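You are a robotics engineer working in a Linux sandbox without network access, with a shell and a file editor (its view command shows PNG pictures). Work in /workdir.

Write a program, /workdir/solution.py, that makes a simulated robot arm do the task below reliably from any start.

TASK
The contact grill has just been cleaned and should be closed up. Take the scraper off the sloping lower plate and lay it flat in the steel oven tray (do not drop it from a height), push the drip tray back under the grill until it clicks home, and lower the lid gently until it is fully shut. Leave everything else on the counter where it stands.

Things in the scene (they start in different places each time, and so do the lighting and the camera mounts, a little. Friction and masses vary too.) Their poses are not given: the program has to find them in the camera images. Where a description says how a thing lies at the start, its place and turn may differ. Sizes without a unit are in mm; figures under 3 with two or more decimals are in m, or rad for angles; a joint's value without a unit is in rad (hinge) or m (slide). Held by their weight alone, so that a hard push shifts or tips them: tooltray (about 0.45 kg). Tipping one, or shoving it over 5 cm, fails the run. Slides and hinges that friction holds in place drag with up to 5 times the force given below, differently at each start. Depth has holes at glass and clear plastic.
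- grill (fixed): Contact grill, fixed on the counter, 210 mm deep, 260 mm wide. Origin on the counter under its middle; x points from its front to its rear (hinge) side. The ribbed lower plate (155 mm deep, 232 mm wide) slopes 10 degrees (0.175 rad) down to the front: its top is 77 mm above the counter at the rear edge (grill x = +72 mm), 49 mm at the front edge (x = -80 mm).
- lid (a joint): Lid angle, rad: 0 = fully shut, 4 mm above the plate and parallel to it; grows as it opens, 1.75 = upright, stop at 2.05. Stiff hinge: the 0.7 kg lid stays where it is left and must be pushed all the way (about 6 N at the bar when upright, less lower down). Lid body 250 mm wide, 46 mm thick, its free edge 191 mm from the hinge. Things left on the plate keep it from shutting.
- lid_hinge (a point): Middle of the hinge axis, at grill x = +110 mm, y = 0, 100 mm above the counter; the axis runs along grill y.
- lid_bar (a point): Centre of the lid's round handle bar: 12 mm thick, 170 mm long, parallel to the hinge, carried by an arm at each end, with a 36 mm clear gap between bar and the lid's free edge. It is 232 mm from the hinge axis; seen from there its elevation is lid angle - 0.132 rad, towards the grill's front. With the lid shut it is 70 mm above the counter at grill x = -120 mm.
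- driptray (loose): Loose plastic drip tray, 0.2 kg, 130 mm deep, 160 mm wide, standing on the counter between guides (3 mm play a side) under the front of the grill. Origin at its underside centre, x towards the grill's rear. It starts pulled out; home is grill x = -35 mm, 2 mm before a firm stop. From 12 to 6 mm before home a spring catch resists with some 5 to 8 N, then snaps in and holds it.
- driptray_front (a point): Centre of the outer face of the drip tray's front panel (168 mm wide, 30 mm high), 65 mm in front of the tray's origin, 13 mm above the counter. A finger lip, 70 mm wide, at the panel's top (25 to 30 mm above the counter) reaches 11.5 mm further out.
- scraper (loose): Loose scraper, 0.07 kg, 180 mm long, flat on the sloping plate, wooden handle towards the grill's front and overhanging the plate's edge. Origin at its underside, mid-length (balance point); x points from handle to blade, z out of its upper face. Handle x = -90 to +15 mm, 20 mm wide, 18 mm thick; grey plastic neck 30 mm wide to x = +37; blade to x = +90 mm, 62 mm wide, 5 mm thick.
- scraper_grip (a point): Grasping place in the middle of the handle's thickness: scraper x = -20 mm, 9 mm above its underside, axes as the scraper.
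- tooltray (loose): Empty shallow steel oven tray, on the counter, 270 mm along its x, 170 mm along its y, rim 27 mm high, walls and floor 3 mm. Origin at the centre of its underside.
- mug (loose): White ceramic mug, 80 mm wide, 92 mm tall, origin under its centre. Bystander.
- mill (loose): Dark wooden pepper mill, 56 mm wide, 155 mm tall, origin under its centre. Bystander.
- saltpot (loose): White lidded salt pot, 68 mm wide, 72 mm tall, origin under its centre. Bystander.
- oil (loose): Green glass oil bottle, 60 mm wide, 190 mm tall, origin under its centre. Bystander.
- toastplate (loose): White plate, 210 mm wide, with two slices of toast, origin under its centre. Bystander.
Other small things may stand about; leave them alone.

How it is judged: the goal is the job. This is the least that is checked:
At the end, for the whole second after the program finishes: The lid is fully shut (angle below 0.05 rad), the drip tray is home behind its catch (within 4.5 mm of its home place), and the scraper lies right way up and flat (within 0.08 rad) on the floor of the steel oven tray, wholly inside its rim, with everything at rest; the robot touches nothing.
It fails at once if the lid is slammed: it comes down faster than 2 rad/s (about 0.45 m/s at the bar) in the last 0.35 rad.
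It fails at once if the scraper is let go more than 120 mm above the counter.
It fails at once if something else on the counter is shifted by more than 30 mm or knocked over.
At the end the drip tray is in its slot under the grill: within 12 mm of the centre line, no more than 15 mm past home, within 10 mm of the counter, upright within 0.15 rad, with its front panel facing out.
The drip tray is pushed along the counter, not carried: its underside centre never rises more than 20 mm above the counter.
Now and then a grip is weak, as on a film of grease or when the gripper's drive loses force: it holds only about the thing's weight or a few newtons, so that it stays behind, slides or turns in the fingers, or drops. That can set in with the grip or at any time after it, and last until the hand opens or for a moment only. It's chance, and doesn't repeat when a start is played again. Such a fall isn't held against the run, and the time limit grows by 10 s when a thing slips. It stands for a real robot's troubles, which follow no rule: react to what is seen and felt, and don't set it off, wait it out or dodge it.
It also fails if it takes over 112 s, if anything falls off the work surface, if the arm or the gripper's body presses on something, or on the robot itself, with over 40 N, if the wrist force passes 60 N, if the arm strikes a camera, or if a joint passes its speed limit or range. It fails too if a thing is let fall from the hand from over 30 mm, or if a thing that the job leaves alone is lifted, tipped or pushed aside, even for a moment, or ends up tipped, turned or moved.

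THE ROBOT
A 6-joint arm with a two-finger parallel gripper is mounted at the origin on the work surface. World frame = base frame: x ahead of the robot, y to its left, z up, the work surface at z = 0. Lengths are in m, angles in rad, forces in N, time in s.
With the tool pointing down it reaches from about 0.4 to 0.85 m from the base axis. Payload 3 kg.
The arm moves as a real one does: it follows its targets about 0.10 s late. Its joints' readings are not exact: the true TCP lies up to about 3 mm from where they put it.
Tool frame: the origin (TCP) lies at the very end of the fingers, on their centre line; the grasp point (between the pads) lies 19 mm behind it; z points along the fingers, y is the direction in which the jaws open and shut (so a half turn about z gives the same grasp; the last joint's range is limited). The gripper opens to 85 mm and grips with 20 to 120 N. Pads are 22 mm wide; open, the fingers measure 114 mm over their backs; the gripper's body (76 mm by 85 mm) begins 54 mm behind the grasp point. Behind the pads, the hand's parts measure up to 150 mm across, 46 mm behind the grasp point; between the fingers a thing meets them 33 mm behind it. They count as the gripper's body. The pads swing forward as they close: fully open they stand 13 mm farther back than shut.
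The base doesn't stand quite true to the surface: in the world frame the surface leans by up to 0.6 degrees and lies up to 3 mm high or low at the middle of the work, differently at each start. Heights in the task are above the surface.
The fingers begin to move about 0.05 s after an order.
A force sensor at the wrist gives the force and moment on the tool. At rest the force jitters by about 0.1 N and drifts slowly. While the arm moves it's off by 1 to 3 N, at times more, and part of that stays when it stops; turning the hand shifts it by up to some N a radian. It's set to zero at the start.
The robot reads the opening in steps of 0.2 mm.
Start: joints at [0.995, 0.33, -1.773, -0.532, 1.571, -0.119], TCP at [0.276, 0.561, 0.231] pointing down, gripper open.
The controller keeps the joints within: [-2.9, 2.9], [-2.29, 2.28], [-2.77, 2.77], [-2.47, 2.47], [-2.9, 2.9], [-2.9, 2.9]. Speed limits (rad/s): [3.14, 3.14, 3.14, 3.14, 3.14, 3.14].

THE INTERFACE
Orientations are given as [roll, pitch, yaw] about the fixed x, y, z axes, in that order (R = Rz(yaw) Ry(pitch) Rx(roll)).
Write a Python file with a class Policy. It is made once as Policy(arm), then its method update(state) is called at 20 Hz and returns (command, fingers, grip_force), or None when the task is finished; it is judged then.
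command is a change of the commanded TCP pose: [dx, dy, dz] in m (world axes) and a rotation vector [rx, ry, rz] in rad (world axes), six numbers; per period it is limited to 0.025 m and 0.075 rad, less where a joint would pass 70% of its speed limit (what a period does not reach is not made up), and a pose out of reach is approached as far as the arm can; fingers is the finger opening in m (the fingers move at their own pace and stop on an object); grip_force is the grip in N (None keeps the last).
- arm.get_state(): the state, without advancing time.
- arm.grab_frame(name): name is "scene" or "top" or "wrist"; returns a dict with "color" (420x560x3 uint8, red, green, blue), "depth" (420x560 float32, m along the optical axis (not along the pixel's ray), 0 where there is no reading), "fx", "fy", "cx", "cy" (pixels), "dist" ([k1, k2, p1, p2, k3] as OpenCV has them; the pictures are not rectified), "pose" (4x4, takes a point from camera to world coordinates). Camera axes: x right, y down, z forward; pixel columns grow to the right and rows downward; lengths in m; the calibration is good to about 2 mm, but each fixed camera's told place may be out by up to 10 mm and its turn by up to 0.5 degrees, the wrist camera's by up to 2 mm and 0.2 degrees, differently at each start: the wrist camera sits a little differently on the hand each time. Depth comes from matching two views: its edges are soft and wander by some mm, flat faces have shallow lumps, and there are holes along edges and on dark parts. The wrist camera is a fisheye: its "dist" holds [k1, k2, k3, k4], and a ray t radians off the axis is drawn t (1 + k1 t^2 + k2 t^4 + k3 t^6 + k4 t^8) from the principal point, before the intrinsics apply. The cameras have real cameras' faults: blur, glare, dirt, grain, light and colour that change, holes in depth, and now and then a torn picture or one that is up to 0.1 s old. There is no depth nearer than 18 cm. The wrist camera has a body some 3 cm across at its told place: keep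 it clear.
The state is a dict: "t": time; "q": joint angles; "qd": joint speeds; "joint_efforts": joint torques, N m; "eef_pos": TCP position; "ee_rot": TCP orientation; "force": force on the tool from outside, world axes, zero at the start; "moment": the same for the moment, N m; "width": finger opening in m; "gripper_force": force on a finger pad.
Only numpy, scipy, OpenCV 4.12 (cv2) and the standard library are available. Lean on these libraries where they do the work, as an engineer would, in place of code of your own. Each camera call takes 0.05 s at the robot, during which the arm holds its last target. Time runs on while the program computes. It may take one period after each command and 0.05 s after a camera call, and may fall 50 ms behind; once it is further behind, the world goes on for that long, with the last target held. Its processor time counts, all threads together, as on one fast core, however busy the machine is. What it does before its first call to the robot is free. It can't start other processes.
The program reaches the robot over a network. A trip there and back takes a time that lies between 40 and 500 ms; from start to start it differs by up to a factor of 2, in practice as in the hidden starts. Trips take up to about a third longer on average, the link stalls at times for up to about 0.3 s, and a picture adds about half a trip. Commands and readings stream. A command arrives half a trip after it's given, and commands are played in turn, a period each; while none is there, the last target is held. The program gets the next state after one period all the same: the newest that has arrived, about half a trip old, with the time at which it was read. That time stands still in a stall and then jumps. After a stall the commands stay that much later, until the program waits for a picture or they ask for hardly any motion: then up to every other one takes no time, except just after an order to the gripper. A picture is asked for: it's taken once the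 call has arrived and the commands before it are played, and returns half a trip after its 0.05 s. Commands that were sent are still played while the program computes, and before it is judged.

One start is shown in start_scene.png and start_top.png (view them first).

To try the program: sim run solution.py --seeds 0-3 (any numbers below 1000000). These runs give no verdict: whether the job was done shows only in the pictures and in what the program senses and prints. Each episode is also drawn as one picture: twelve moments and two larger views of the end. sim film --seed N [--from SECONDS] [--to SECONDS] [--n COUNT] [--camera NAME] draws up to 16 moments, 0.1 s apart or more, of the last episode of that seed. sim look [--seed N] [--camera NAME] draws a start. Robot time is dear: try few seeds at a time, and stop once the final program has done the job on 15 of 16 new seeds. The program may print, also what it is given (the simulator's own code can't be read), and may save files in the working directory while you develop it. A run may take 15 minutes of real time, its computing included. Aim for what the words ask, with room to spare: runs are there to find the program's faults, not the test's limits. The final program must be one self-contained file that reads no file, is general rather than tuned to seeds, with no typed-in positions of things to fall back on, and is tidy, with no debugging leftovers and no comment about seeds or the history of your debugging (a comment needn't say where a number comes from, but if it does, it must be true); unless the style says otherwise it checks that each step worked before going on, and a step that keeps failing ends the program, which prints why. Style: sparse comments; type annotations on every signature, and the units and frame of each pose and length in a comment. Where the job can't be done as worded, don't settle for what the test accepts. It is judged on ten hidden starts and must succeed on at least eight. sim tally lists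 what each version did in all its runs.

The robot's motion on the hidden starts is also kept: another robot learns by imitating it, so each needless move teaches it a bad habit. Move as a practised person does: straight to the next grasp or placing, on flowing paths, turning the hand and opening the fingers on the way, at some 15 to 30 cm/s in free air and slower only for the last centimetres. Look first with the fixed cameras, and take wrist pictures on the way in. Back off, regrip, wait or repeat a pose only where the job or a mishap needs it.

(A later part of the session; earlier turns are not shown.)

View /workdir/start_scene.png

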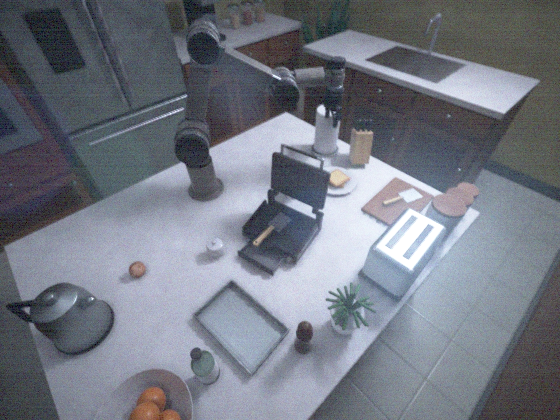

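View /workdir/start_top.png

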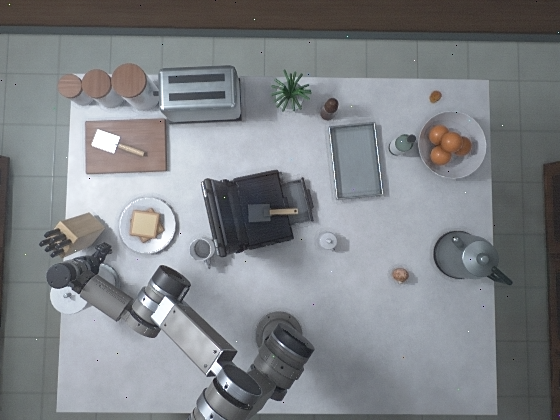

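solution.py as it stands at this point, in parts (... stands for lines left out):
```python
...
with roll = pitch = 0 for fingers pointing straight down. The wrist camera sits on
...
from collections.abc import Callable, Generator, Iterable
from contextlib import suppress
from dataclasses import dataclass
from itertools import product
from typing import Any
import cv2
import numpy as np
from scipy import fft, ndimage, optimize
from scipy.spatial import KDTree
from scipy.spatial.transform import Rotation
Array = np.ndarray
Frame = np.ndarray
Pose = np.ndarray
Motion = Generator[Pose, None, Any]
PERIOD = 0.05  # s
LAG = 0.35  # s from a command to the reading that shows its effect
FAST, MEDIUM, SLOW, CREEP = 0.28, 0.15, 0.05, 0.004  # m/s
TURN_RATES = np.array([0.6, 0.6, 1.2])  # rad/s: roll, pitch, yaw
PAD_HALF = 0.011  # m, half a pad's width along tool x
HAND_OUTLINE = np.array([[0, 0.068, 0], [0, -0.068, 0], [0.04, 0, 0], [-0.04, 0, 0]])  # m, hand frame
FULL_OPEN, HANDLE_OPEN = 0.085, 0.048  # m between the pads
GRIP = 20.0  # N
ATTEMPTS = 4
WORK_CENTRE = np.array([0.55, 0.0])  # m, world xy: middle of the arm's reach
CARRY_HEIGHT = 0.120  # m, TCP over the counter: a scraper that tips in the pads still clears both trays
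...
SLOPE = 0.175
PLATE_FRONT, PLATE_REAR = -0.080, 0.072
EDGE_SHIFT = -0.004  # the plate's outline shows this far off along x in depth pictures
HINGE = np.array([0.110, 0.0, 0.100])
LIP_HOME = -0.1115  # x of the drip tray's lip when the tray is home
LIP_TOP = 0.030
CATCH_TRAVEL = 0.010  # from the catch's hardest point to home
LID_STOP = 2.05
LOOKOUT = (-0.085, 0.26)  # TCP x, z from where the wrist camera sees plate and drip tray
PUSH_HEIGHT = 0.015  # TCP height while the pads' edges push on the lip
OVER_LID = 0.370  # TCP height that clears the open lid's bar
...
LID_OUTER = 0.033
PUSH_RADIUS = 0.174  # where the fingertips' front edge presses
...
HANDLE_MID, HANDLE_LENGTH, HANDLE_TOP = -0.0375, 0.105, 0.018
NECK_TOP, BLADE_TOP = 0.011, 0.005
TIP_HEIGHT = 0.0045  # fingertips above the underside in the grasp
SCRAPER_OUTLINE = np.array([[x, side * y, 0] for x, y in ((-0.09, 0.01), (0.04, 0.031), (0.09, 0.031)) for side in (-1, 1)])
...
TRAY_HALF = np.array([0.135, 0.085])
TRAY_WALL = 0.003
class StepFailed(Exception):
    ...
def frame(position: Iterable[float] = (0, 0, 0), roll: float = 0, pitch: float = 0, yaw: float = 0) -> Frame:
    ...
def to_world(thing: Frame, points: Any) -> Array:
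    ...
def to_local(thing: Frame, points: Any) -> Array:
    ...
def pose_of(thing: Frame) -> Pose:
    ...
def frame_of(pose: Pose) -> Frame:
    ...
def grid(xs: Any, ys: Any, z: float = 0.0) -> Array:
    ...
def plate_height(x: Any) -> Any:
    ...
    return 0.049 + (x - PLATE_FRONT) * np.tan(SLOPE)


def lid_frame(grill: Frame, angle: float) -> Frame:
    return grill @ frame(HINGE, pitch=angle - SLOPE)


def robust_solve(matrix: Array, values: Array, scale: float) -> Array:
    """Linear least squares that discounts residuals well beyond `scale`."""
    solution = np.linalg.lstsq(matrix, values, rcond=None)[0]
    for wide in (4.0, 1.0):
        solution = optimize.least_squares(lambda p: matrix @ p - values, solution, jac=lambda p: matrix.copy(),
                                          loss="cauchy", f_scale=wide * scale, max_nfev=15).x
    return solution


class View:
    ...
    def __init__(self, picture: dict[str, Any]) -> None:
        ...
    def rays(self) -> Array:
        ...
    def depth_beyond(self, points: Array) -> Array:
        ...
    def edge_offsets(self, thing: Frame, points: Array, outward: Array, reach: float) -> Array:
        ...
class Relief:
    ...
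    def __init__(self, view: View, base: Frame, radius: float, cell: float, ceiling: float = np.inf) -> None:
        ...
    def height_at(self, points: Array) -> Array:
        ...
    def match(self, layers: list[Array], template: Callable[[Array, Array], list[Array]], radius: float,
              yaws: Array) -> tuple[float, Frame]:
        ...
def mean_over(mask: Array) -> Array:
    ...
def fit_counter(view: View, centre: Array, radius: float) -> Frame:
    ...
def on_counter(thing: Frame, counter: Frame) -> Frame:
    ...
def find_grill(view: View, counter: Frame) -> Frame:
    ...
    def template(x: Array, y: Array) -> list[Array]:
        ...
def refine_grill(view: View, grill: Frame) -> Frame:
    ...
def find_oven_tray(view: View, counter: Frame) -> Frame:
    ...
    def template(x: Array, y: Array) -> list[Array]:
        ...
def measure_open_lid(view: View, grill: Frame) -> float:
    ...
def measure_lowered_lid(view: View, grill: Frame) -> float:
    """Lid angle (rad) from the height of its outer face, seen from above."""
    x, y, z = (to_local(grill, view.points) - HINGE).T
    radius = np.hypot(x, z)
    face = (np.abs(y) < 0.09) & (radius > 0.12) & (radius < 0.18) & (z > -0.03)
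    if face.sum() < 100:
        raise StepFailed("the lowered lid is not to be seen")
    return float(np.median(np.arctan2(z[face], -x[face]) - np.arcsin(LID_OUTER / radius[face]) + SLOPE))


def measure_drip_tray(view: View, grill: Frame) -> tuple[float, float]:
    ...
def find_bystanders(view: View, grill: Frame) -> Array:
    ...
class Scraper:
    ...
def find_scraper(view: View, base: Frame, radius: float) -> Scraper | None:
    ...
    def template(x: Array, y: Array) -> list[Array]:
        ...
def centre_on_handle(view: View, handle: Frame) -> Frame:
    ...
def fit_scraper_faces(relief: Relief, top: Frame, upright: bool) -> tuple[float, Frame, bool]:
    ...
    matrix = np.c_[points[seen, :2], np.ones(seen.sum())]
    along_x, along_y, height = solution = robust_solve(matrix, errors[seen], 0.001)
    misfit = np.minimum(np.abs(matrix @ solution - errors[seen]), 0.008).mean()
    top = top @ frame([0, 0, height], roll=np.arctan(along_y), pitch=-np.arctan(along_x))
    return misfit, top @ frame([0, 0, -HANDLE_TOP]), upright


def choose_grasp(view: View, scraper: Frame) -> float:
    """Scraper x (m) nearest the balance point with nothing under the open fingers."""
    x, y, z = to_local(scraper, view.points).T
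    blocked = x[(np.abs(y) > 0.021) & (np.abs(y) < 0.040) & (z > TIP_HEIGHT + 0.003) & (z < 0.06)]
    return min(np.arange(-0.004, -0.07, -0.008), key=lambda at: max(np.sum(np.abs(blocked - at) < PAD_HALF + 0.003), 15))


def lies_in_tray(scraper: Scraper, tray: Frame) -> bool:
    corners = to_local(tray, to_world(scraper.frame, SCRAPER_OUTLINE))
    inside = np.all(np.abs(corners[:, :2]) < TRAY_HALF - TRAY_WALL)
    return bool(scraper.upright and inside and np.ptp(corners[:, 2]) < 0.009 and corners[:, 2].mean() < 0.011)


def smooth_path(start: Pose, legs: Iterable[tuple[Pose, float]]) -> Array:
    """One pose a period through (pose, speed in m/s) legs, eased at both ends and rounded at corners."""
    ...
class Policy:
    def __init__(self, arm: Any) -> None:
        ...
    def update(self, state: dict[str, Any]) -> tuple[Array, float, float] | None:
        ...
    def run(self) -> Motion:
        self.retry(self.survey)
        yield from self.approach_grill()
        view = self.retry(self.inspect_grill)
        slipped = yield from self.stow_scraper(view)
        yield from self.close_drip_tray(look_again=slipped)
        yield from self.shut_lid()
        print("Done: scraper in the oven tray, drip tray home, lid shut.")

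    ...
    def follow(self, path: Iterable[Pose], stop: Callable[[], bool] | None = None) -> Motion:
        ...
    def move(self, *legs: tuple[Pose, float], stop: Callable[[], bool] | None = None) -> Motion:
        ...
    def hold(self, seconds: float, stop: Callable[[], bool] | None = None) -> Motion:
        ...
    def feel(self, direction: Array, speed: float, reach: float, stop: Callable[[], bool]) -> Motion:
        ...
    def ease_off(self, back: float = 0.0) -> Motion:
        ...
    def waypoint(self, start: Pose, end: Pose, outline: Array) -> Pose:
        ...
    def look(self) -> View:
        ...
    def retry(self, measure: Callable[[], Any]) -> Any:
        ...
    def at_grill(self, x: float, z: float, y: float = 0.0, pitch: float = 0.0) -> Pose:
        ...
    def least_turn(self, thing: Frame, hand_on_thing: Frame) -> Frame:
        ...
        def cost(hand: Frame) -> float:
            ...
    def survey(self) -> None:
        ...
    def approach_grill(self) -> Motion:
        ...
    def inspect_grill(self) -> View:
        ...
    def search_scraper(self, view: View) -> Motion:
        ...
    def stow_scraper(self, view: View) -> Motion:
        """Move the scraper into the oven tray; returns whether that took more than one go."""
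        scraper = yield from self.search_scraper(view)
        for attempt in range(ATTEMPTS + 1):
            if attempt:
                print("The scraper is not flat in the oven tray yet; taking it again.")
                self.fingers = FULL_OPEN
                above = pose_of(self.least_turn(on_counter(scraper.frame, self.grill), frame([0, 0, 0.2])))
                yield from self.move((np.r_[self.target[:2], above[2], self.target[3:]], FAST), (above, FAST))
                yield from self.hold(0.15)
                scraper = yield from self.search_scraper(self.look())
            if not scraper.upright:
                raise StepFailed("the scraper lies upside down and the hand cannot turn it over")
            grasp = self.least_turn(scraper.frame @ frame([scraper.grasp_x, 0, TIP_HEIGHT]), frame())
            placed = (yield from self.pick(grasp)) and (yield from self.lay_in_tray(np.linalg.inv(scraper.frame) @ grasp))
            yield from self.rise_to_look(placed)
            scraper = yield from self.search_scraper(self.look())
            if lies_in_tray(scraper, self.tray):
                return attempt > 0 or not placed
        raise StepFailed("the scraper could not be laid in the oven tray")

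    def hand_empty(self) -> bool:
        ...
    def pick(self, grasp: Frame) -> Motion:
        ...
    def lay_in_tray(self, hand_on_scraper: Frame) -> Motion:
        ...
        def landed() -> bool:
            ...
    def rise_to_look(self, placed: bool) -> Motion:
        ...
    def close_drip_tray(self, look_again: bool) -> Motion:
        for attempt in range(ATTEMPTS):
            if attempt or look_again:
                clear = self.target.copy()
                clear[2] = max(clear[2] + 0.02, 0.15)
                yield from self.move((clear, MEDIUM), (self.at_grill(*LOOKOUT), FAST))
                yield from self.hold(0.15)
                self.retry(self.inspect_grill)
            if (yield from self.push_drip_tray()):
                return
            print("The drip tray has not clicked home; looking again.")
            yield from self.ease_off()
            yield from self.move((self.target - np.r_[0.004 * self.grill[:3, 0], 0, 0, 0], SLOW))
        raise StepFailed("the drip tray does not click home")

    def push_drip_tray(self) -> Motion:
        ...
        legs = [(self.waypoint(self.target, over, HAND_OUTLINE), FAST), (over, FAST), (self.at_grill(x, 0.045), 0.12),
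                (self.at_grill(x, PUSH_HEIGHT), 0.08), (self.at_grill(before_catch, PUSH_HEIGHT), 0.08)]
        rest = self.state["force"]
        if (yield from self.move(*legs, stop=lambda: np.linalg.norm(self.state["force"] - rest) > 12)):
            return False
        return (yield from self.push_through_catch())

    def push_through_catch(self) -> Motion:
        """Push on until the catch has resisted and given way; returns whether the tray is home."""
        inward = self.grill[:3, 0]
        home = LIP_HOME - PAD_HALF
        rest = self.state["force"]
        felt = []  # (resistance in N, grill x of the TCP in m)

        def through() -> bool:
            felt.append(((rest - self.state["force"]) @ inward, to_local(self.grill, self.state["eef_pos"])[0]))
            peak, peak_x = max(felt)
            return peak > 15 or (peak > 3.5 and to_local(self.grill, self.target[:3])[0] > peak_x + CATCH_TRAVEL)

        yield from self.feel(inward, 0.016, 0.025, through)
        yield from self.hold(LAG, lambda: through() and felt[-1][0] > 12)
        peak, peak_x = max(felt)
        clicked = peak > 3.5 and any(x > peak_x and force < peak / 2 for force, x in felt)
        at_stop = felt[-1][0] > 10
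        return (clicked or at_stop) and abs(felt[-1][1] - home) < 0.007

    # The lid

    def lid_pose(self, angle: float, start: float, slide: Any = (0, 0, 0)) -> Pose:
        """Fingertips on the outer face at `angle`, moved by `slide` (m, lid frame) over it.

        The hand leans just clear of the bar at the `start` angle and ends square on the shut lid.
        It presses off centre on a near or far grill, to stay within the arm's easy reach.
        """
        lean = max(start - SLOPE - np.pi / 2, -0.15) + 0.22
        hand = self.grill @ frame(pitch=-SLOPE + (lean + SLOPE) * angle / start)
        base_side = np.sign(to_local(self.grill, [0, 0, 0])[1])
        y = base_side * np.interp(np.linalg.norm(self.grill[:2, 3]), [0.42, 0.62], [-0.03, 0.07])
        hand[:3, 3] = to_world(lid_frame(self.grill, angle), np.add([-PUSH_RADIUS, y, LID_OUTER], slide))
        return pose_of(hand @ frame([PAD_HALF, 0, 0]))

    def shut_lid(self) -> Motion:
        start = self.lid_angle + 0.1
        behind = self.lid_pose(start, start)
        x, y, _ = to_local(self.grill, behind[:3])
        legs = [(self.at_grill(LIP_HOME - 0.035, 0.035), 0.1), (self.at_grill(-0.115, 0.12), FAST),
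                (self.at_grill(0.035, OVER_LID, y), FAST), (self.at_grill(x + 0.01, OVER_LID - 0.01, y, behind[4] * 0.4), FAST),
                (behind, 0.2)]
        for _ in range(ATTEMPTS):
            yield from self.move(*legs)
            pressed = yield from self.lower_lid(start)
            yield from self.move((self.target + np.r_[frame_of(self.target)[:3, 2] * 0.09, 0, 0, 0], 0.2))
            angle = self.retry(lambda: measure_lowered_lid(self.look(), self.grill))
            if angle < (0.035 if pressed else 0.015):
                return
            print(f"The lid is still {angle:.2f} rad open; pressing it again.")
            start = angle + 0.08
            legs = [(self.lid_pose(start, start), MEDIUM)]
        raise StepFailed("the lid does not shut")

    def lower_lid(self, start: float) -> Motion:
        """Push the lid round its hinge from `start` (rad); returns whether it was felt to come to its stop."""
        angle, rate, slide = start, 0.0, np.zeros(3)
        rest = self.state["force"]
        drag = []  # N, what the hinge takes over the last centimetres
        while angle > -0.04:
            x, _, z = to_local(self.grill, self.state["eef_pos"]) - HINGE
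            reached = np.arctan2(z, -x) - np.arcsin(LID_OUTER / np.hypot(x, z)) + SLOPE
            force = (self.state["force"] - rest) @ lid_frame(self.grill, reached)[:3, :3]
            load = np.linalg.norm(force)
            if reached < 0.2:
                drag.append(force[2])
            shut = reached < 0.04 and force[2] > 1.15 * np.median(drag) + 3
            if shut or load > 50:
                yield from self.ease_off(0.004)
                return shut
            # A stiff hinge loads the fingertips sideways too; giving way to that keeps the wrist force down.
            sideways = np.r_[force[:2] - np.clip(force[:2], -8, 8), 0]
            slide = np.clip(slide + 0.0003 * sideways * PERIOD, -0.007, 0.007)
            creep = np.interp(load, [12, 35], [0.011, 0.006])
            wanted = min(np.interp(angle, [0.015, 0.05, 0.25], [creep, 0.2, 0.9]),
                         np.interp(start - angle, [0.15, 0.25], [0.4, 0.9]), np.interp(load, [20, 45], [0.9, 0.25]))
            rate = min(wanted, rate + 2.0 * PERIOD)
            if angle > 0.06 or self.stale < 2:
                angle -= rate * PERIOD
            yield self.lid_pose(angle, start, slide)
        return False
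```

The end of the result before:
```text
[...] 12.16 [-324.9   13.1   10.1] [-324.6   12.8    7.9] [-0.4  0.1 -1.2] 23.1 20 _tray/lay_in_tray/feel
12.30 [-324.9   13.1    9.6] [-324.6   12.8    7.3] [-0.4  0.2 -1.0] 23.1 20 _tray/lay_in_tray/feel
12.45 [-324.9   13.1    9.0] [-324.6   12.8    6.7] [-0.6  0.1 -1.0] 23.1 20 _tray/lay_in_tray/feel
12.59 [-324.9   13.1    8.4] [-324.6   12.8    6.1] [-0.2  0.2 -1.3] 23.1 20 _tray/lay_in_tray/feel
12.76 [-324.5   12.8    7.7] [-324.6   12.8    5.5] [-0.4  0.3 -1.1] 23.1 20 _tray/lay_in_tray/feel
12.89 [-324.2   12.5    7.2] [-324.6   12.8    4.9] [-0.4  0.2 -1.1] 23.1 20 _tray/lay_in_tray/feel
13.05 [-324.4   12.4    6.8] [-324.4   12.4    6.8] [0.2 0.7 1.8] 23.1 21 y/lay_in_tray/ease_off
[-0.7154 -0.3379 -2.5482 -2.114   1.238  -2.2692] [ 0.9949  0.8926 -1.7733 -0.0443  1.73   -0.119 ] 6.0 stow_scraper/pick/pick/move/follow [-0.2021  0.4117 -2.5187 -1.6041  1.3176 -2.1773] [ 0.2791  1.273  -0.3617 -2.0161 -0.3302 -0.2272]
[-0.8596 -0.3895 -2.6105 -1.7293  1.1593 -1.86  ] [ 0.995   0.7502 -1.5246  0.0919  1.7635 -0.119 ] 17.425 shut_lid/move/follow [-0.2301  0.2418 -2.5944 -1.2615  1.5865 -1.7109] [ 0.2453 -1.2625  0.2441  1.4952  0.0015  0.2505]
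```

```bash
cd /workdir; python - <<'E'
s=open('solution.py').read()
def rep(a,b):
    global s
    assert s.count(a)==1,(a,s.count(a)); s=s.replace(a,b)
def span(a,b,new):
    global s
    i=s.index(a); j=s.index(b,i) if b else len(s); s=s[:i]+new+s[j:]
span("def choose_grasp","def lies_in_tray",'''def choose_grasp(view: View, scraper: Frame) -> float:
    """Scraper x (m) nearest the balance point with nothing under the open fingers and their knuckles."""
    x, y, z = to_local(scraper, view.points).T
    under_fingers = (np.abs(y) > 0.021) & (np.abs(y) < 0.040) & (z > TIP_HEIGHT + 0.003)
    blocked = x[(under_fingers | ((np.abs(y) < 0.07) & (z > 0.045))) & (z < 0.12)]
    places = np.arange(-0.004, -0.07, -0.008)
    return float(min(places, key=lambda at: max(np.sum(np.abs(blocked - at) < PAD_HALF + 0.003), 15)))


''')
rep('''            grasp = self.least_turn(scraper.frame @ frame([scraper.grasp_x, 0, TIP_HEIGHT]), frame())
            placed = (yield from self.pick(grasp)) and (yield from self.lay_in_tray(np.linalg.inv(scraper.frame) @ grasp))
''','''            square_on = pose_of(self.least_turn(scraper.frame @ frame([scraper.grasp_x, 0, TIP_HEIGHT]), frame()))
            grasp = frame(square_on[:3], *np.clip(square_on[3:5], -0.35, 0.35), square_on[5])
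            held = yield from self.pick(grasp)
            placed = held and (yield from self.lay_in_tray(np.linalg.inv(scraper.frame) @ grasp))
''')
rep('''                self.retry(self.inspect_grill)
            if (yield from self.push_drip''','''                self.retry(self.inspect_grill)
                if attempt and abs(self.lip - LIP_HOME) < 0.0035:
                    return
            if (yield from self.push_drip''')
span("    def push_through_catch",None,'''    def push_through_catch(self) -> Motion:
        """Push on until the catch has resisted and given way; returns whether the tray is home."""
        inward = self.grill[:3, 0]
        home = LIP_HOME - PAD_HALF
        rest = self.state["force"]
        felt = []  # (resistance in N, grill x of the TCP in m)

        def sense() -> float:
            """Record a reading; returns the commanded grill x (m)."""
            felt.append(((rest - self.state["force"]) @ inward, to_local(self.grill, self.state["eef_pos"])[0]))
            return to_local(self.grill, self.target[:3])[0]

        def sent_home() -> bool:
            commanded = sense()
            peak, peak_x = max(felt)
            return peak > 15 or (peak > 3.5 and commanded > peak_x + CATCH_TRAVEL)

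        yield from self.feel(inward, 0.016, home + 0.002 - sense(), sent_home)
        yield from self.hold(3 * LAG, lambda: sense() - felt[-1][1] < 0.001 or felt[-1][0] > 12)
        peak, peak_x = max(felt)
        clicked = peak > 3.5 and any(x > peak_x and force < peak / 2 for force, x in felt)
        at_stop = felt[-1][0] > 12
        return (clicked or at_stop) and abs(felt[-1][1] - home) < 0.006

    # The lid

    def lid_pose(self, angle: float, slide: Any = (0, 0, 0)) -> Pose:
        """Fingertips on the outer face at lid `angle` (rad), moved over it by `slide` (m, lid frame).

        The hand leans just clear of the bar on the open lid and ends square on the shut one.
        It presses off centre on a near or far grill, to stay within the arm's easy reach.
        """
        swing = max(self.lid_angle - np.pi / 2, 0.0) + 0.3
        hand = self.grill @ frame(pitch=swing * angle / self.lid_angle - SLOPE)
        base_side = np.sign(to_local(self.grill, [0, 0, 0])[1])
        y = base_side * np.interp(np.linalg.norm(self.grill[:2, 3]), [0.42, 0.62], [-0.03, 0.07])
        hand[:3, 3] = to_world(lid_frame(self.grill, angle), np.add([-PUSH_RADIUS, y, LID_OUTER], slide))
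        return pose_of(hand @ frame([PAD_HALF, 0, 0]))

    def angle_reached(self) -> float:
        """Lid angle (rad) at which the outer face would touch the fingertips' front edge."""
        edge = self.state["eef_pos"] - PAD_HALF * frame_of(self.target)[:3, 0]
        x, _, z = to_local(self.grill, edge) - HINGE
        return float(angle_of_outer_face(x, z))

    def shut_lid(self) -> Motion:
        start = self.lid_angle + 0.1
        behind = self.lid_pose(start)
        x, y, _ = to_local(self.grill, behind[:3])
        away = self.at_grill(LIP_HOME - 0.035, max(to_local(self.grill, self.target[:3])[2], 0.035))
        yield from self.move((away, 0.1), (self.at_grill(0.035, OVER_LID, y), FAST),
                             (self.at_grill(x + 0.01, OVER_LID - 0.01, y, 0.4 * behind[4]), FAST), (behind, 0.2))
        for _ in range(ATTEMPTS):
            at_stop = yield from self.lower_lid(start)
            angle = self.angle_reached()
            if angle < 0.3:
                yield from self.move((pose_of(frame_of(self.target) @ frame([0, 0, 0.09])), 0.2))
                angle = self.retry(lambda: measure_lowered_lid(self.look(), self.grill))
                if angle < (0.03 if at_stop else 0.012):
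                    return
            print(f"The lid is still {angle:.2f} rad open; pushing it again.")
            start = angle + 0.08
            yield from self.move((self.lid_pose(start), MEDIUM))
            yield from self.hold(LAG)
        raise StepFailed("the lid does not shut")

    def lower_lid(self, start: float) -> Motion:
        """Push the lid round its hinge from `start` (rad); returns whether it was felt to reach its stop."""
        angle, rate, slide = start, 0.0, np.zeros(3)
        rest = self.state["force"]
        drag = []  # N, what the hinge takes over the last centimetres
        while angle > -0.05:
            reached = self.angle_reached()
            force = (self.state["force"] - rest) @ lid_frame(self.grill, reached)[:3, :3]
            load = np.linalg.norm(force)
            if reached < 0.2:
                drag.append(force[2])
            at_stop = reached < 0.04 and force[2] > 1.15 * np.median(drag) + 3
            if at_stop or load > 50:
                yield from self.ease_off(0.004)
                return at_stop
            # A stiff hinge loads the fingertips sideways too; giving way to that keeps the wrist force down.
            sideways = np.r_[force[:2] - np.clip(force[:2], -8, 8), 0]
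            slide = np.clip(slide + 0.0003 * sideways * PERIOD, -0.007, 0.007)
            # rad/s: gentle on first touch, under load, and over the last millimetres, as the arm is stiff and late.
            creep = np.interp(load, [12, 35], [0.011, 0.006])
            rate = min(rate + 2.0 * PERIOD, np.interp(start - angle, [0.15, 0.25], [0.4, 0.9]),
                       np.interp(load, [20, 45], [0.9, 0.25]), np.interp(angle, [0.015, 0.05, 0.25], [creep, 0.2, 0.9]))
            if angle > 0.06 or self.stale < 2:
                angle -= rate * PERIOD
            yield self.lid_pose(angle, slide)
        return False
''')
rep('''def robust_solve''','''def angle_of_outer_face(x: Any, z: Any) -> Any:
    """Lid angle (rad) at which its outer face passes through x, z (m from the hinge, grill axes)."""
    return np.arctan2(z, -x) - np.arcsin(LID_OUTER / np.hypot(x, z)) + SLOPE


def robust_solve''')
rep("np.median(np.arctan2(z[face], -x[face]) - np.arcsin(LID_OUTER / radius[face]) + SLOPE)","np.median(angle_of_outer_face(x[face], z[face]))")
rep('''        yield from self.move((away, 0.1), (self.at_grill(0.035''','''        clear = self.at_grill(-0.115, max(to_local(self.grill, self.target[:3])[2], 0.11))
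        yield from self.move((away, 0.1), (clear, FAST), (self.at_grill(0.035''')
rep('''        away = self.at_grill(LIP_HOME - 0.035, max(to_local(self.grill, self.target[:3])[2], 0.035))
        clear = self.at_grill(-0.115, max(to_local(self.grill, self.target[:3])[2], 0.11))
''','''        height = to_local(self.grill, self.target[:3])[2]
        away, clear = self.at_grill(LIP_HOME - 0.025, max(height, 0.035)), self.at_grill(-0.115, max(height, 0.11))
''')
open('solution.py','w').write(s)
E
cat solution.py; awk 'length>120{print NR": "length}' solution.py
```

```text
"""Close up a contact grill: scraper into the oven tray, drip tray home, lid down.

Units are m, rad, N and s throughout. A Frame is a 4x4 transform from a thing's own
axes to the world. A Pose is a TCP pose in the world, [x, y, z, roll, pitch, yaw],
with roll = pitch = 0 for fingers pointing straight down. The wrist camera sits on
the tool's +x side.
"""
from collections.abc import Callable, Generator, Iterable
from contextlib import suppress
from dataclasses import dataclass
from itertools import product
from typing import Any

import cv2
import numpy as np
from scipy import fft, ndimage, optimize
from scipy.spatial import KDTree
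from scipy.spatial.transform import Rotation

Array = np.ndarray
Frame = np.ndarray
Pose = np.ndarray
Motion = Generator[Pose, None, Any]

PERIOD = 0.05  # s
LAG = 0.35  # s from a command to the reading that shows its effect
FAST, MEDIUM, SLOW, CREEP = 0.28, 0.15, 0.05, 0.004  # m/s
TURN_RATES = np.array([0.6, 0.6, 1.2])  # rad/s: roll, pitch, yaw
PAD_HALF = 0.011  # m, half a pad's width along tool x
HAND_OUTLINE = np.array([[0, 0.068, 0], [0, -0.068, 0], [0.04, 0, 0], [-0.04, 0, 0]])  # m, hand frame
FULL_OPEN, HANDLE_OPEN = 0.085, 0.048  # m between the pads
GRIP = 20.0  # N
ATTEMPTS = 4
WORK_CENTRE = np.array([0.55, 0.0])  # m, world xy: middle of the arm's reach
CARRY_HEIGHT = 0.120  # m, TCP over the counter: a scraper that tips in the pads still clears both trays

# Grill frame, m and rad.
SLOPE = 0.175
PLATE_FRONT, PLATE_REAR = -0.080, 0.072
EDGE_SHIFT = -0.004  # the plate's outline shows this far off along x in depth pictures
HINGE = np.array([0.110, 0.0, 0.100])
LIP_HOME = -0.1115  # x of the drip tray's lip when the tray is home
LIP_TOP = 0.030
CATCH_TRAVEL = 0.010  # from the catch's hardest point to home
LID_STOP = 2.05
LOOKOUT = (-0.085, 0.26)  # TCP x, z from where the wrist camera sees plate and drip tray
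PUSH_HEIGHT = 0.015  # TCP height while the pads' edges push on the lip
OVER_LID = 0.370  # TCP height that clears the open lid's bar
# Lid frame (origin on the hinge, -x to the free edge, z out of the outer face), m.
LID_OUTER = 0.033
PUSH_RADIUS = 0.174  # where the fingertips' front edge presses
# Scraper frame, m.
HANDLE_MID, HANDLE_LENGTH, HANDLE_TOP = -0.0375, 0.105, 0.018
NECK_TOP, BLADE_TOP = 0.011, 0.005
TIP_HEIGHT = 0.0045  # fingertips above the underside in the grasp
SCRAPER_OUTLINE = np.array([[x, side * y, 0] for x, y in ((-0.09, 0.01), (0.04, 0.031), (0.09, 0.031)) for side in (-1, 1)])
# Oven tray frame, m.
TRAY_HALF = np.array([0.135, 0.085])
TRAY_WALL = 0.003


class StepFailed(Exception):
    """A step of the job cannot be completed."""


def frame(position: Iterable[float] = (0, 0, 0), roll: float = 0, pitch: float = 0, yaw: float = 0) -> Frame:
    """Transform with the given offset (m) and turn (rad), in the parent's axes."""
    result = np.eye(4)
    result[:3, :3] = Rotation.from_euler("xyz", [roll, pitch, yaw]).as_matrix()
    result[:3, 3] = position
    return result


def to_world(thing: Frame, points: Any) -> Array:
    return np.asarray(points, float) @ thing[:3, :3].T + thing[:3, 3]


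def to_local(thing: Frame, points: Any) -> Array:
    return (np.asarray(points, float) - thing[:3, 3]) @ thing[:3, :3]


def pose_of(thing: Frame) -> Pose:
    """Pose with the TCP at the frame's origin, tool x along its x, fingers along its -z."""
    return np.r_[thing[:3, 3], Rotation.from_matrix(thing[:3, :3]).as_euler("xyz")]


def frame_of(pose: Pose) -> Frame:
    return frame(pose[:3], *pose[3:])


def grid(xs: Any, ys: Any, z: float = 0.0) -> Array:
    """All combinations of xs and ys at height z, as an (n, 3) array."""
    x, y = np.meshgrid(xs, ys, indexing="ij")
    return np.c_[x.ravel(), y.ravel(), np.full(x.size, z)]


def plate_height(x: Any) -> Any:
    """Height (m) of the lower plate's top above the counter at grill x (m)."""
    return 0.049 + (x - PLATE_FRONT) * np.tan(SLOPE)


def lid_frame(grill: Frame, angle: float) -> Frame:
    return grill @ frame(HINGE, pitch=angle - SLOPE)


def angle_of_outer_face(x: Any, z: Any) -> Any:
    """Lid angle (rad) at which its outer face passes through x, z (m from the hinge, grill axes)."""
    return np.arctan2(z, -x) - np.arcsin(LID_OUTER / np.hypot(x, z)) + SLOPE


def robust_solve(matrix: Array, values: Array, scale: float) -> Array:
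    """Linear least squares that discounts residuals well beyond `scale`."""
    solution = np.linalg.lstsq(matrix, values, rcond=None)[0]
    for wide in (4.0, 1.0):
        solution = optimize.least_squares(lambda p: matrix @ p - values, solution, jac=lambda p: matrix.copy(),
                                          loss="cauchy", f_scale=wide * scale, max_nfev=15).x
    return solution


class View:
    """One picture, with its depth as world points (m) and a 'woodiness' for each."""

    _rays: dict[tuple, Array] = {}

    def __init__(self, picture: dict[str, Any]) -> None:
        self.camera: Frame = np.asarray(picture["pose"], float)
        self.matrix = np.array([[picture["fx"], 0, picture["cx"]], [0, picture["fy"], picture["cy"]], [0, 0, 1.0]])
        self.dist = np.asarray(picture["dist"], float)
        self.lens = cv2.fisheye if len(self.dist) == 4 else cv2
        self.depth = np.where(picture["depth"] > 0, picture["depth"], np.nan).astype(np.float32)
        seen = np.isfinite(self.depth)
        self.points = to_world(self.camera, self.rays()[seen] * self.depth[seen, None])
        spread = cv2.morphologyEx(np.nan_to_num(self.depth), cv2.MORPH_GRADIENT, np.ones((2, 2)))
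        self.solid = (spread < 0.012 * self.depth)[seen]  # False where depth smears across an edge
        colour = cv2.GaussianBlur(picture["color"].astype(np.float32), (0, 0), 1.0)[seen]
        self.wood = np.log((colour[:, 0] + 20) / (colour[:, 2] + 20))

    def rays(self) -> Array:
        """Each pixel's ray in camera axes, scaled to z = 1."""
        key = (*self.matrix.ravel(), *self.dist)
        if key not in self._rays:
            rows, columns = np.indices(self.depth.shape, float)
            flat = self.lens.undistortPoints(np.dstack([columns, rows]).reshape(-1, 1, 2), self.matrix, self.dist)
            self._rays[key] = np.dstack([flat.reshape(*rows.shape, 2), np.ones_like(rows)])
        return self._rays[key]

    def depth_beyond(self, points: Array) -> Array:
        """How far (m) the seen surface lies behind each world point; NaN where unknown."""
        local = to_local(self.camera, points.reshape(-1, 3))
        pixels = self.lens.projectPoints(local[:, None], np.zeros(3), np.zeros(3), self.matrix, self.dist)[0][:, 0]
        seen = ndimage.map_coordinates(self.depth, pixels.T[::-1], order=1, cval=np.nan)
        return (seen - local[:, 2]).reshape(points.shape[:-1])

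    def edge_offsets(self, thing: Frame, points: Array, outward: Array, reach: float) -> Array:
        """Distance (m) along `outward` from each point (thing's frame) to the sharpest drop in depth."""
        steps = np.arange(-reach, reach + 1e-6, 0.001)
        beyond = self.depth_beyond(to_world(thing, points[:, None] + steps[:, None] * outward[:, None]))
        offsets = np.full(len(points), np.nan)
        for i, profile in enumerate(beyond):
            seen = np.isfinite(profile)
            if seen.mean() > 0.6:
                slope = ndimage.gaussian_filter1d(np.interp(steps, steps[seen], profile[seen]), 2, order=1, mode="nearest")
                if slope.max() > 0.0005:
                    offsets[i] = steps[slope.argmax()]
        return offsets


class Relief:
    """Height and woodiness of a view on a square grid centred on a frame (m, that frame's axes)."""

    def __init__(self, view: View, base: Frame, radius: float, cell: float, ceiling: float = np.inf) -> None:
        self.base, self.cell, self.half = base, cell, round(radius / cell)
        size = 2 * self.half + 1
        local = to_local(base, view.points)
        cells = np.rint(local[:, :2] / cell).astype(int) + self.half
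        keep = (cells.min(1) >= 0) & (cells.max(1) < size) & (local[:, 2] > -0.03) & (local[:, 2] < ceiling)
        index = cells[keep] @ [size, 1]
        count, height, wood = (np.bincount(index, weights, size * size).reshape(size, size).astype(np.float32)
                               for weights in (None, local[keep, 2], view.wood[keep]))
        nearby = cv2.GaussianBlur(count, (3, 3), 0.4)
        self.seen = nearby > 0
        self.height, self.wood = (cv2.GaussianBlur(total, (3, 3), 0.4) / np.maximum(nearby, 1e-9) for total in (height, wood))

    def height_at(self, points: Array) -> Array:
        """Seen height (m) at points given in the base frame; NaN where unknown."""
        heights = np.where(self.seen, self.height, np.nan)
        return ndimage.map_coordinates(heights, points[:, :2].T / self.cell + self.half, order=1, cval=np.nan)

    def match(self, layers: list[Array], template: Callable[[Array, Array], list[Array]], radius: float,
              yaws: Array) -> tuple[float, Frame]:
        """Best score and place of a template, which weights each layer as a function of its own x, y (m)."""
        half = round(radius / self.cell)
        u, v = (np.indices((2 * half + 1,) * 2) - half) * self.cell
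        size = len(self.height)
        padded = (fft.next_fast_len(size + half, real=True),) * 2
        spectra = fft.rfft2(np.array(layers, np.float32), padded)
        best = (-np.inf, self.base)
        for yaw in yaws:
            kernels = np.array(template(np.cos(yaw) * u + np.sin(yaw) * v, np.cos(yaw) * v - np.sin(yaw) * u), np.float32)
            scores = fft.irfft2((spectra * fft.rfft2(kernels[:, ::-1, ::-1], padded)).sum(0), padded)
            _, score, _, (column, row) = cv2.minMaxLoc(scores[half:half + size, half:half + size])
            if score > best[0]:
                best = (score, self.base @ frame([*(np.array([row, column]) - self.half) * self.cell, 0], yaw=yaw))
        return best


def mean_over(mask: Array) -> Array:
    return mask / mask.sum()


def fit_counter(view: View, centre: Array, radius: float) -> Frame:
    """Frame lying in the counter's surface under `centre` (world xy, m), fitted within `radius`."""
    points = view.points[::17] - [*centre, 0]
    points = points[(np.hypot(points[:, 0], points[:, 1]) < radius) & (np.abs(points[:, 2]) < 0.03)]
    if len(points) < 300:
        raise StepFailed("too little of the counter is in view")
    along_x, along_y, height = robust_solve(np.c_[points[:, :2], np.ones(len(points))], points[:, 2], 0.0012)
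    return frame([*centre, height], roll=along_y, pitch=-along_x)


def on_counter(thing: Frame, counter: Frame) -> Frame:
    """The same place and turn, laid into the given counter surface."""
    x, y, _, _, _, yaw = pose_of(np.linalg.inv(counter) @ thing)
    return counter @ frame([x, y, 0], yaw=yaw)


def find_grill(view: View, counter: Frame) -> Frame:
    """Rough grill frame: a plate-high block with bare counter around it and the lid behind."""
    def template(x: Array, y: Array) -> list[Array]:
        y = np.abs(y)
        plate = mean_over((x > PLATE_FRONT) & (x < PLATE_REAR) & (y < 0.125))
        around = mean_over(((np.abs(x) < 0.1) & (y > 0.135) & (y < 0.16)) | ((x > -0.115) & (x < -0.088) & (y < 0.16)))
        lid = mean_over((x > 0.1) & (x < 0.15) & (y < 0.125))
        return [plate - around - 0.5 * lid, 0.5 * lid - plate - around]

    relief = Relief(view, counter, 0.6, 0.008)
    layers = [(relief.height > 0.035) & (relief.height < 0.1), relief.height > 0.12]
    score, grill = relief.match(layers, template, 0.2, np.arange(-np.pi, np.pi, 0.1))
    if score < 0.8:
        raise StepFailed("the grill is not to be seen")
    return grill


def refine_grill(view: View, grill: Frame) -> Frame:
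    """Grill frame fitted to the depth edges around the lower plate."""
    across = np.r_[np.arange(-0.105, -0.04, 0.005), np.arange(0.045, 0.11, 0.005)]
    along = np.arange(-0.065, 0.06, 0.005)
    front, rear = grid([PLATE_FRONT], across), grid([PLATE_REAR], np.arange(-0.095, 0.1, 0.008))
    left, right = grid(along, [0.126], 0.008), grid(along, [-0.126], 0.008)
    edges = [(front, [-1, 0, -SLOPE]), (left, [0, 1, 0]), (right, [0, -1, 0]), (rear, [1, 0, SLOPE])]
    for reach, used in ((0.035, edges[:3]), (0.012, edges), (0.010, edges)):
        points = np.vstack([edge for edge, _ in used])
        points[:, 2] += plate_height(points[:, 0])
        outward = np.vstack([np.tile(normal, (len(edge), 1)) for edge, normal in used]).astype(float)
        offsets = view.edge_offsets(grill, points, outward, reach)
        found = np.isfinite(offsets)
        if found.mean() < 0.4:
            raise StepFailed("the plate's edges are not to be seen")
        matrix = np.c_[outward[:, :2], points[:, 0] * outward[:, 1] - points[:, 1] * outward[:, 0]]
        x, y, yaw = robust_solve(matrix[found], offsets[found], 0.002)
        grill = grill @ frame([x, y, 0], yaw=yaw)
    return grill @ frame([-EDGE_SHIFT, 0, 0])


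def find_oven_tray(view: View, counter: Frame) -> Frame:
    """Frame of a low rectangular rim with an empty floor."""
    def template(x: Array, y: Array) -> list[Array]:
        outside = np.maximum(np.abs(x) - TRAY_HALF[0], np.abs(y) - TRAY_HALF[1]) + TRAY_WALL / 2
        beside = (np.abs(outside) > 0.01) & (np.abs(outside) < 0.022)
        return [mean_over(np.abs(outside) < 0.005) - mean_over(beside), -mean_over(outside < -0.015)]

    relief = Relief(view, counter, 0.65, 0.005)
    layers = [np.where(relief.seen, np.clip(relief.height / 0.012, 0, 1), 0.2), relief.height > 0.03]
    score, tray = relief.match(layers, template, 0.19, np.arange(-np.pi / 2, np.pi / 2, 0.05))
    if score < 0.3:
        raise StepFailed("the oven tray is not to be seen")
    return tray


def measure_open_lid(view: View, grill: Frame) -> float:
    """Lid angle (rad) from the lean of its inner face, seen from the front."""
    x, y, z = (to_local(grill, view.points) - HINGE).T
    face = (x > -0.1) & (x < 0.07) & (np.abs(y) < 0.09) & (z > 0.055) & (z < 0.165)
    if face.sum() < 100:
        raise StepFailed("the open lid is not to be seen")
    lean = robust_solve(np.c_[z[face], y[face], np.ones(face.sum())], x[face], 0.003)[0]
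    return float(np.clip(np.pi / 2 + SLOPE + np.arctan(lean), 0, LID_STOP))


def measure_lowered_lid(view: View, grill: Frame) -> float:
    """Lid angle (rad) from the height of its outer face, seen from above."""
    x, y, z = (to_local(grill, view.points) - HINGE).T
    radius = np.hypot(x, z)
    face = (np.abs(y) < 0.09) & (radius > 0.12) & (radius < 0.18) & (z > -0.03)
    if face.sum() < 100:
        raise StepFailed("the lowered lid is not to be seen")
    return float(np.median(angle_of_outer_face(x[face], z[face])))


def measure_drip_tray(view: View, grill: Frame) -> tuple[float, float]:
    """Grill x (m) of the drip tray's lip, and the free length of counter in front of it (m)."""
    xs = np.arange(-0.095, -0.26, -0.001)
    sides = np.r_[np.arange(-0.07, -0.005, 0.004), np.arange(0.008, 0.072, 0.004)]
< truncated lines 304-516 >
...ble[[], Any]) -> Any:
        """Repeat a measurement whose pictures may have been faulty."""
        for _ in range(ATTEMPTS - 1):
            with suppress(StepFailed):
                return measure()
        return measure()

    def at_grill(self, x: float, z: float, y: float = 0.0, pitch: float = 0.0) -> Pose:
        """Pose at grill x, y, z (m) with the wrist camera on the hinge side."""
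        return pose_of(self.grill @ frame([x, y, z], pitch=pitch))

    def least_turn(self, thing: Frame, hand_on_thing: Frame) -> Frame:
        """Hand frame for `thing` or its half turn, whichever is less turning within the last joint's range."""
        def cost(hand: Frame) -> float:
            x, y, _, _, _, yaw = pose_of(hand)
            return abs(yaw - self.target[5]) + 10 * (abs(yaw - np.arctan2(y, x) + 0.17) > 2.7)

        return min((thing @ frame(yaw=yaw) @ hand_on_thing for yaw in (0, np.pi)), key=cost)

    # Finding things

    def survey(self) -> None:
        """Find the grill, the lid's angle and the oven tray with the fixed cameras."""
        top, scene = (View(self.arm.grab_frame(name)) for name in ("top", "scene"))
        top_counter, scene_counter = (fit_counter(view, WORK_CENTRE, 0.55) for view in (top, scene))
        self.grill = find_grill(top, top_counter)
        self.lid_angle = measure_open_lid(scene, on_counter(self.grill, scene_counter))
        self.tray = find_oven_tray(scene, scene_counter)
        self.bystanders = np.vstack([find_bystanders(view, self.grill) for view in (top, scene)])

    def approach_grill(self) -> Motion:
        """Swing over the open lid to where the wrist camera sees the plate and the drip tray."""
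        start_x, end_x = to_local(self.grill, self.target[:3])[0], LOOKOUT[0]
        above = self.at_grill(*LOOKOUT)
        legs = []
        for x in (min(0.25, start_x - 0.05), 0.04):
            leg = self.target + (above - self.target) * (start_x - x) / (start_x - end_x)
            leg[2] = OVER_LID + 0.01
            legs.append((leg, FAST))
        yield from self.move(*legs, (above, FAST))
        yield from self.hold(0.15)

    def inspect_grill(self) -> View:
        """Sharpen the grill's frame and measure the drip tray in a wrist picture, which is returned."""
        view = self.look()
        counter = fit_counter(view, self.target[:2], 0.3)
        grill = refine_grill(view, on_counter(self.grill, counter))
        self.lip, self.room = measure_drip_tray(view, grill)
        self.grill, self.tray = grill, on_counter(self.tray, counter)
        return view

    def search_scraper(self, view: View) -> Motion:
        """The scraper below the hand, or failing that anywhere between the plate and the oven tray."""
        for _ in range(2):
            if scraper := find_scraper(view, on_counter(frame_of(self.target), self.grill), 0.19):
                return scraper
            view = self.look()
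        self.fingers = FULL_OPEN
        for x in (-0.2, -0.08, -0.35):
            yield from self.move((np.r_[self.target[:2], 0.26, self.target[3:]], FAST), (self.at_grill(x, 0.28), FAST))
            yield from self.hold(0.15)
            if scraper := find_scraper(self.look(), on_counter(frame_of(self.target), self.grill), 0.3):
                return scraper
        raise StepFailed("the scraper is not to be seen")

    # The scraper

    def stow_scraper(self, view: View) -> Motion:
        """Move the scraper into the oven tray; returns whether that took more than one go."""
        scraper = yield from self.search_scraper(view)
        for attempt in range(ATTEMPTS + 1):
            if attempt:
                print("The scraper is not flat in the oven tray yet; taking it again.")
                self.fingers = FULL_OPEN
                above = pose_of(self.least_turn(on_counter(scraper.frame, self.grill), frame([0, 0, 0.2])))
                yield from self.move((np.r_[self.target[:2], above[2], self.target[3:]], FAST), (above, FAST))
                yield from self.hold(0.15)
                scraper = yield from self.search_scraper(self.look())
            if not scraper.upright:
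                raise StepFailed("the scraper lies upside down and the hand cannot turn it over")
            square_on = pose_of(self.least_turn(scraper.frame @ frame([scraper.grasp_x, 0, TIP_HEIGHT]), frame()))
            grasp = frame(square_on[:3], *np.clip(square_on[3:5], -0.35, 0.35), square_on[5])
            held = yield from self.pick(grasp)
            placed = held and (yield from self.lay_in_tray(np.linalg.inv(scraper.frame) @ grasp))
            yield from self.rise_to_look(placed)
            scraper = yield from self.search_scraper(self.look())
            if lies_in_tray(scraper, self.tray):
                return attempt > 0 or not placed
        raise StepFailed("the scraper could not be laid in the oven tray")

    def hand_empty(self) -> bool:
        return self.state["width"] < 0.012

    def pick(self, grasp: Frame) -> Motion:
        """Close on the handle with the TCP at `grasp`; returns whether it is between the pads."""
        self.fingers = HANDLE_OPEN
        rest = self.state["force"]
        above, near = (pose_of(grasp @ frame([0, 0, height])) for height in (0.06, 0.02))
        if (yield from self.move((above, FAST), (near, MEDIUM), (pose_of(grasp), SLOW),
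                                 stop=lambda: np.linalg.norm(self.state["force"] - rest) > 10)):
            yield from self.ease_off()
            return False
        self.fingers = 0.0
        yield from self.hold(1.2, lambda: self.state["width"] < 0.026 and self.state["gripper_force"] > GRIP / 3)
        return not self.hand_empty() and self.state["width"] < 0.034

    def lay_in_tray(self, hand_on_scraper: Frame) -> Motion:
        """Carry the scraper low to the tray's middle and lower it onto the floor; False if it slips out."""
        floor = self.tray @ frame([0, 0, TRAY_WALL])
        place = self.least_turn(floor, hand_on_scraper)
        lifted = self.target.copy()
        lifted[2] = max(lifted[2] + 0.03, self.grill[2, 3] + CARRY_HEIGHT)
        over, near, hover = (pose_of(place @ frame([0, 0, height])) for height in (CARRY_HEIGHT - 0.012, 0.02, 0.006))
        middle = self.waypoint(lifted, over, np.vstack([HAND_OUTLINE, to_local(hand_on_scraper, SCRAPER_OUTLINE)]))
        rest = self.state["force"]
        legs = (lifted, MEDIUM), (middle, FAST), (over, FAST), (near, MEDIUM), (hover, SLOW)
        yield from self.move(*legs, stop=lambda: self.hand_empty() or self.state["force"][2] - rest[2] > 20)
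        if self.hand_empty():
            return False
        forces = []

        def landed() -> bool:
            forces.append(self.state["force"][2])
            return forces[-1] - np.median(forces) > 2.5 or forces[-1] > 8 or self.hand_empty()

        if self.target[2] - hover[2] > 0.001:
            # Met the floor early: it has tipped or sunk in the pads, so ease it level.
            yield from self.ease_off()
            yield from self.hold(LAG)
            reach = max(self.target[2] - hover[2], 0.0)
            yield from self.feel(-floor[:3, 2], 0.01, reach, lambda: self.state["force"][2] > 15 or self.hand_empty())
        yield from self.feel(-floor[:3, 2], CREEP, 0.012, landed)
        yield from self.ease_off()
        return not self.hand_empty()

    def rise_to_look(self, placed: bool) -> Motion:
        """Let go and rise until the wrist camera has depth; after a slip, higher and over where it happened."""
        self.fingers = HANDLE_OPEN
        above = np.r_[self.state["eef_pos"][:2], 0.1 if placed else 0.22, 0, 0, self.target[5]]
        yield from self.hold(0.2)
        for pose in smooth_path(self.target, [(self.target + [0, 0, 0.035, 0, 0, 0], MEDIUM), (above, FAST)]):
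            if pose[2] > 0.18:
                self.fingers = FULL_OPEN
            yield pose
        yield from self.hold(0.1)

    # The drip tray

    def close_drip_tray(self, look_again: bool) -> Motion:
        for attempt in range(ATTEMPTS):
            if attempt or look_again:
                clear = self.target.copy()
                clear[2] = max(clear[2] + 0.02, 0.15)
                yield from self.move((clear, MEDIUM), (self.at_grill(*LOOKOUT), FAST))
                yield from self.hold(0.15)
                self.retry(self.inspect_grill)
                if attempt and abs(self.lip - LIP_HOME) < 0.0035:
                    return
            if (yield from self.push_drip_tray()):
                return
            print("The drip tray has not clicked home; looking again.")
            yield from self.ease_off()
            yield from self.move((self.target - np.r_[0.004 * self.grill[:3, 0], 0, 0, 0], SLOW))
        raise StepFailed("the drip tray does not click home")

    def push_drip_tray(self) -> Motion:
        """Come down in front of the lip with shut fingers and push; returns whether the tray is home."""
        if self.room < 2 * PAD_HALF + 0.006:
            raise StepFailed("there is no room for the fingers in front of the drip tray")
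        self.fingers = 0.0
        x = self.lip - PAD_HALF - min(0.015, self.room / 2 - PAD_HALF)
        over = self.at_grill(x, 0.085)
        before_catch = max(x, LIP_HOME - PAD_HALF - 0.018)
        legs = [(self.waypoint(self.target, over, HAND_OUTLINE), FAST), (over, FAST), (self.at_grill(x, 0.045), 0.12),
                (self.at_grill(x, PUSH_HEIGHT), 0.08), (self.at_grill(before_catch, PUSH_HEIGHT), 0.08)]
        rest = self.state["force"]
        if (yield from self.move(*legs, stop=lambda: np.linalg.norm(self.state["force"] - rest) > 12)):
            return False
        return (yield from self.push_through_catch())

    def push_through_catch(self) -> Motion:
        """Push on until the catch has resisted and given way; returns whether the tray is home."""
        inward = self.grill[:3, 0]
        home = LIP_HOME - PAD_HALF
        rest = self.state["force"]
        felt = []  # (resistance in N, grill x of the TCP in m)

        def sense() -> float:
            """Record a reading; returns the commanded grill x (m)."""
            felt.append(((rest - self.state["force"]) @ inward, to_local(self.grill, self.state["eef_pos"])[0]))
            return to_local(self.grill, self.target[:3])[0]

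        def sent_home() -> bool:
            commanded = sense()
            peak, peak_x = max(felt)
            return peak > 15 or (peak > 3.5 and commanded > peak_x + CATCH_TRAVEL)

        yield from self.feel(inward, 0.016, home + 0.002 - sense(), sent_home)
        yield from self.hold(3 * LAG, lambda: sense() - felt[-1][1] < 0.001 or felt[-1][0] > 12)
        peak, peak_x = max(felt)
        clicked = peak > 3.5 and any(x > peak_x and force < peak / 2 for force, x in felt)
        at_stop = felt[-1][0] > 12
        return (clicked or at_stop) and abs(felt[-1][1] - home) < 0.006

    # The lid

    def lid_pose(self, angle: float, slide: Any = (0, 0, 0)) -> Pose:
        """Fingertips on the outer face at lid `angle` (rad), moved over it by `slide` (m, lid frame).

        The hand leans just clear of the bar on the open lid and ends square on the shut one.
        It presses off centre on a near or far grill, to stay within the arm's easy reach.
        """
        swing = max(self.lid_angle - np.pi / 2, 0.0) + 0.3
        hand = self.grill @ frame(pitch=swing * angle / self.lid_angle - SLOPE)
        base_side = np.sign(to_local(self.grill, [0, 0, 0])[1])
        y = base_side * np.interp(np.linalg.norm(self.grill[:2, 3]), [0.42, 0.62], [-0.03, 0.07])
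        hand[:3, 3] = to_world(lid_frame(self.grill, angle), np.add([-PUSH_RADIUS, y, LID_OUTER], slide))
        return pose_of(hand @ frame([PAD_HALF, 0, 0]))

    def angle_reached(self) -> float:
        """Lid angle (rad) at which the outer face would touch the fingertips' front edge."""
        edge = self.state["eef_pos"] - PAD_HALF * frame_of(self.target)[:3, 0]
        x, _, z = to_local(self.grill, edge) - HINGE
        return float(angle_of_outer_face(x, z))

    def shut_lid(self) -> Motion:
        start = self.lid_angle + 0.1
        behind = self.lid_pose(start)
        x, y, _ = to_local(self.grill, behind[:3])
        height = to_local(self.grill, self.target[:3])[2]
        away, clear = self.at_grill(LIP_HOME - 0.025, max(height, 0.035)), self.at_grill(-0.115, max(height, 0.11))
        yield from self.move((away, 0.1), (clear, FAST), (self.at_grill(0.035, OVER_LID, y), FAST),
                             (self.at_grill(x + 0.01, OVER_LID - 0.01, y, 0.4 * behind[4]), FAST), (behind, 0.2))
        for _ in range(ATTEMPTS):
            at_stop = yield from self.lower_lid(start)
            angle = self.angle_reached()
            if angle < 0.3:
                yield from self.move((pose_of(frame_of(self.target) @ frame([0, 0, 0.09])), 0.2))
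                angle = self.retry(lambda: measure_lowered_lid(self.look(), self.grill))
                if angle < (0.03 if at_stop else 0.012):
                    return
            print(f"The lid is still {angle:.2f} rad open; pushing it again.")
            start = angle + 0.08
            yield from self.move((self.lid_pose(start), MEDIUM))
            yield from self.hold(LAG)
        raise StepFailed("the lid does not shut")

    def lower_lid(self, start: float) -> Motion:
        """Push the lid round its hinge from `start` (rad); returns whether it was felt to reach its stop."""
        angle, rate, slide = start, 0.0, np.zeros(3)
        rest = self.state["force"]
        drag = []  # N, what the hinge takes over the last centimetres
        while angle > -0.05:
            reached = self.angle_reached()
            force = (self.state["force"] - rest) @ lid_frame(self.grill, reached)[:3, :3]
            load = np.linalg.norm(force)
            if reached < 0.2:
                drag.append(force[2])
            at_stop = reached < 0.04 and force[2] > 1.15 * np.median(drag) + 3
            if at_stop or load > 50:
                yield from self.ease_off(0.004)
                return at_stop
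            # A stiff hinge loads the fingertips sideways too; giving way to that keeps the wrist force down.
            sideways = np.r_[force[:2] - np.clip(force[:2], -8, 8), 0]
            slide = np.clip(slide + 0.0003 * sideways * PERIOD, -0.007, 0.007)
            # rad/s: gentle on first touch, under load, and over the last millimetres, as the arm is stiff and late.
            creep = np.interp(load, [12, 35], [0.011, 0.006])
            rate = min(rate + 2.0 * PERIOD, np.interp(start - angle, [0.15, 0.25], [0.4, 0.9]),
                       np.interp(load, [20, 45], [0.9, 0.25]), np.interp(angle, [0.015, 0.05, 0.25], [creep, 0.2, 0.9]))
            if angle > 0.06 or self.stale < 2:
                angle -= rate * PERIOD
            yield self.lid_pose(angle, slide)
        return False
56: 124
162: 123
182: 126
199: 122
421: 121
508: 121
509: 135
```

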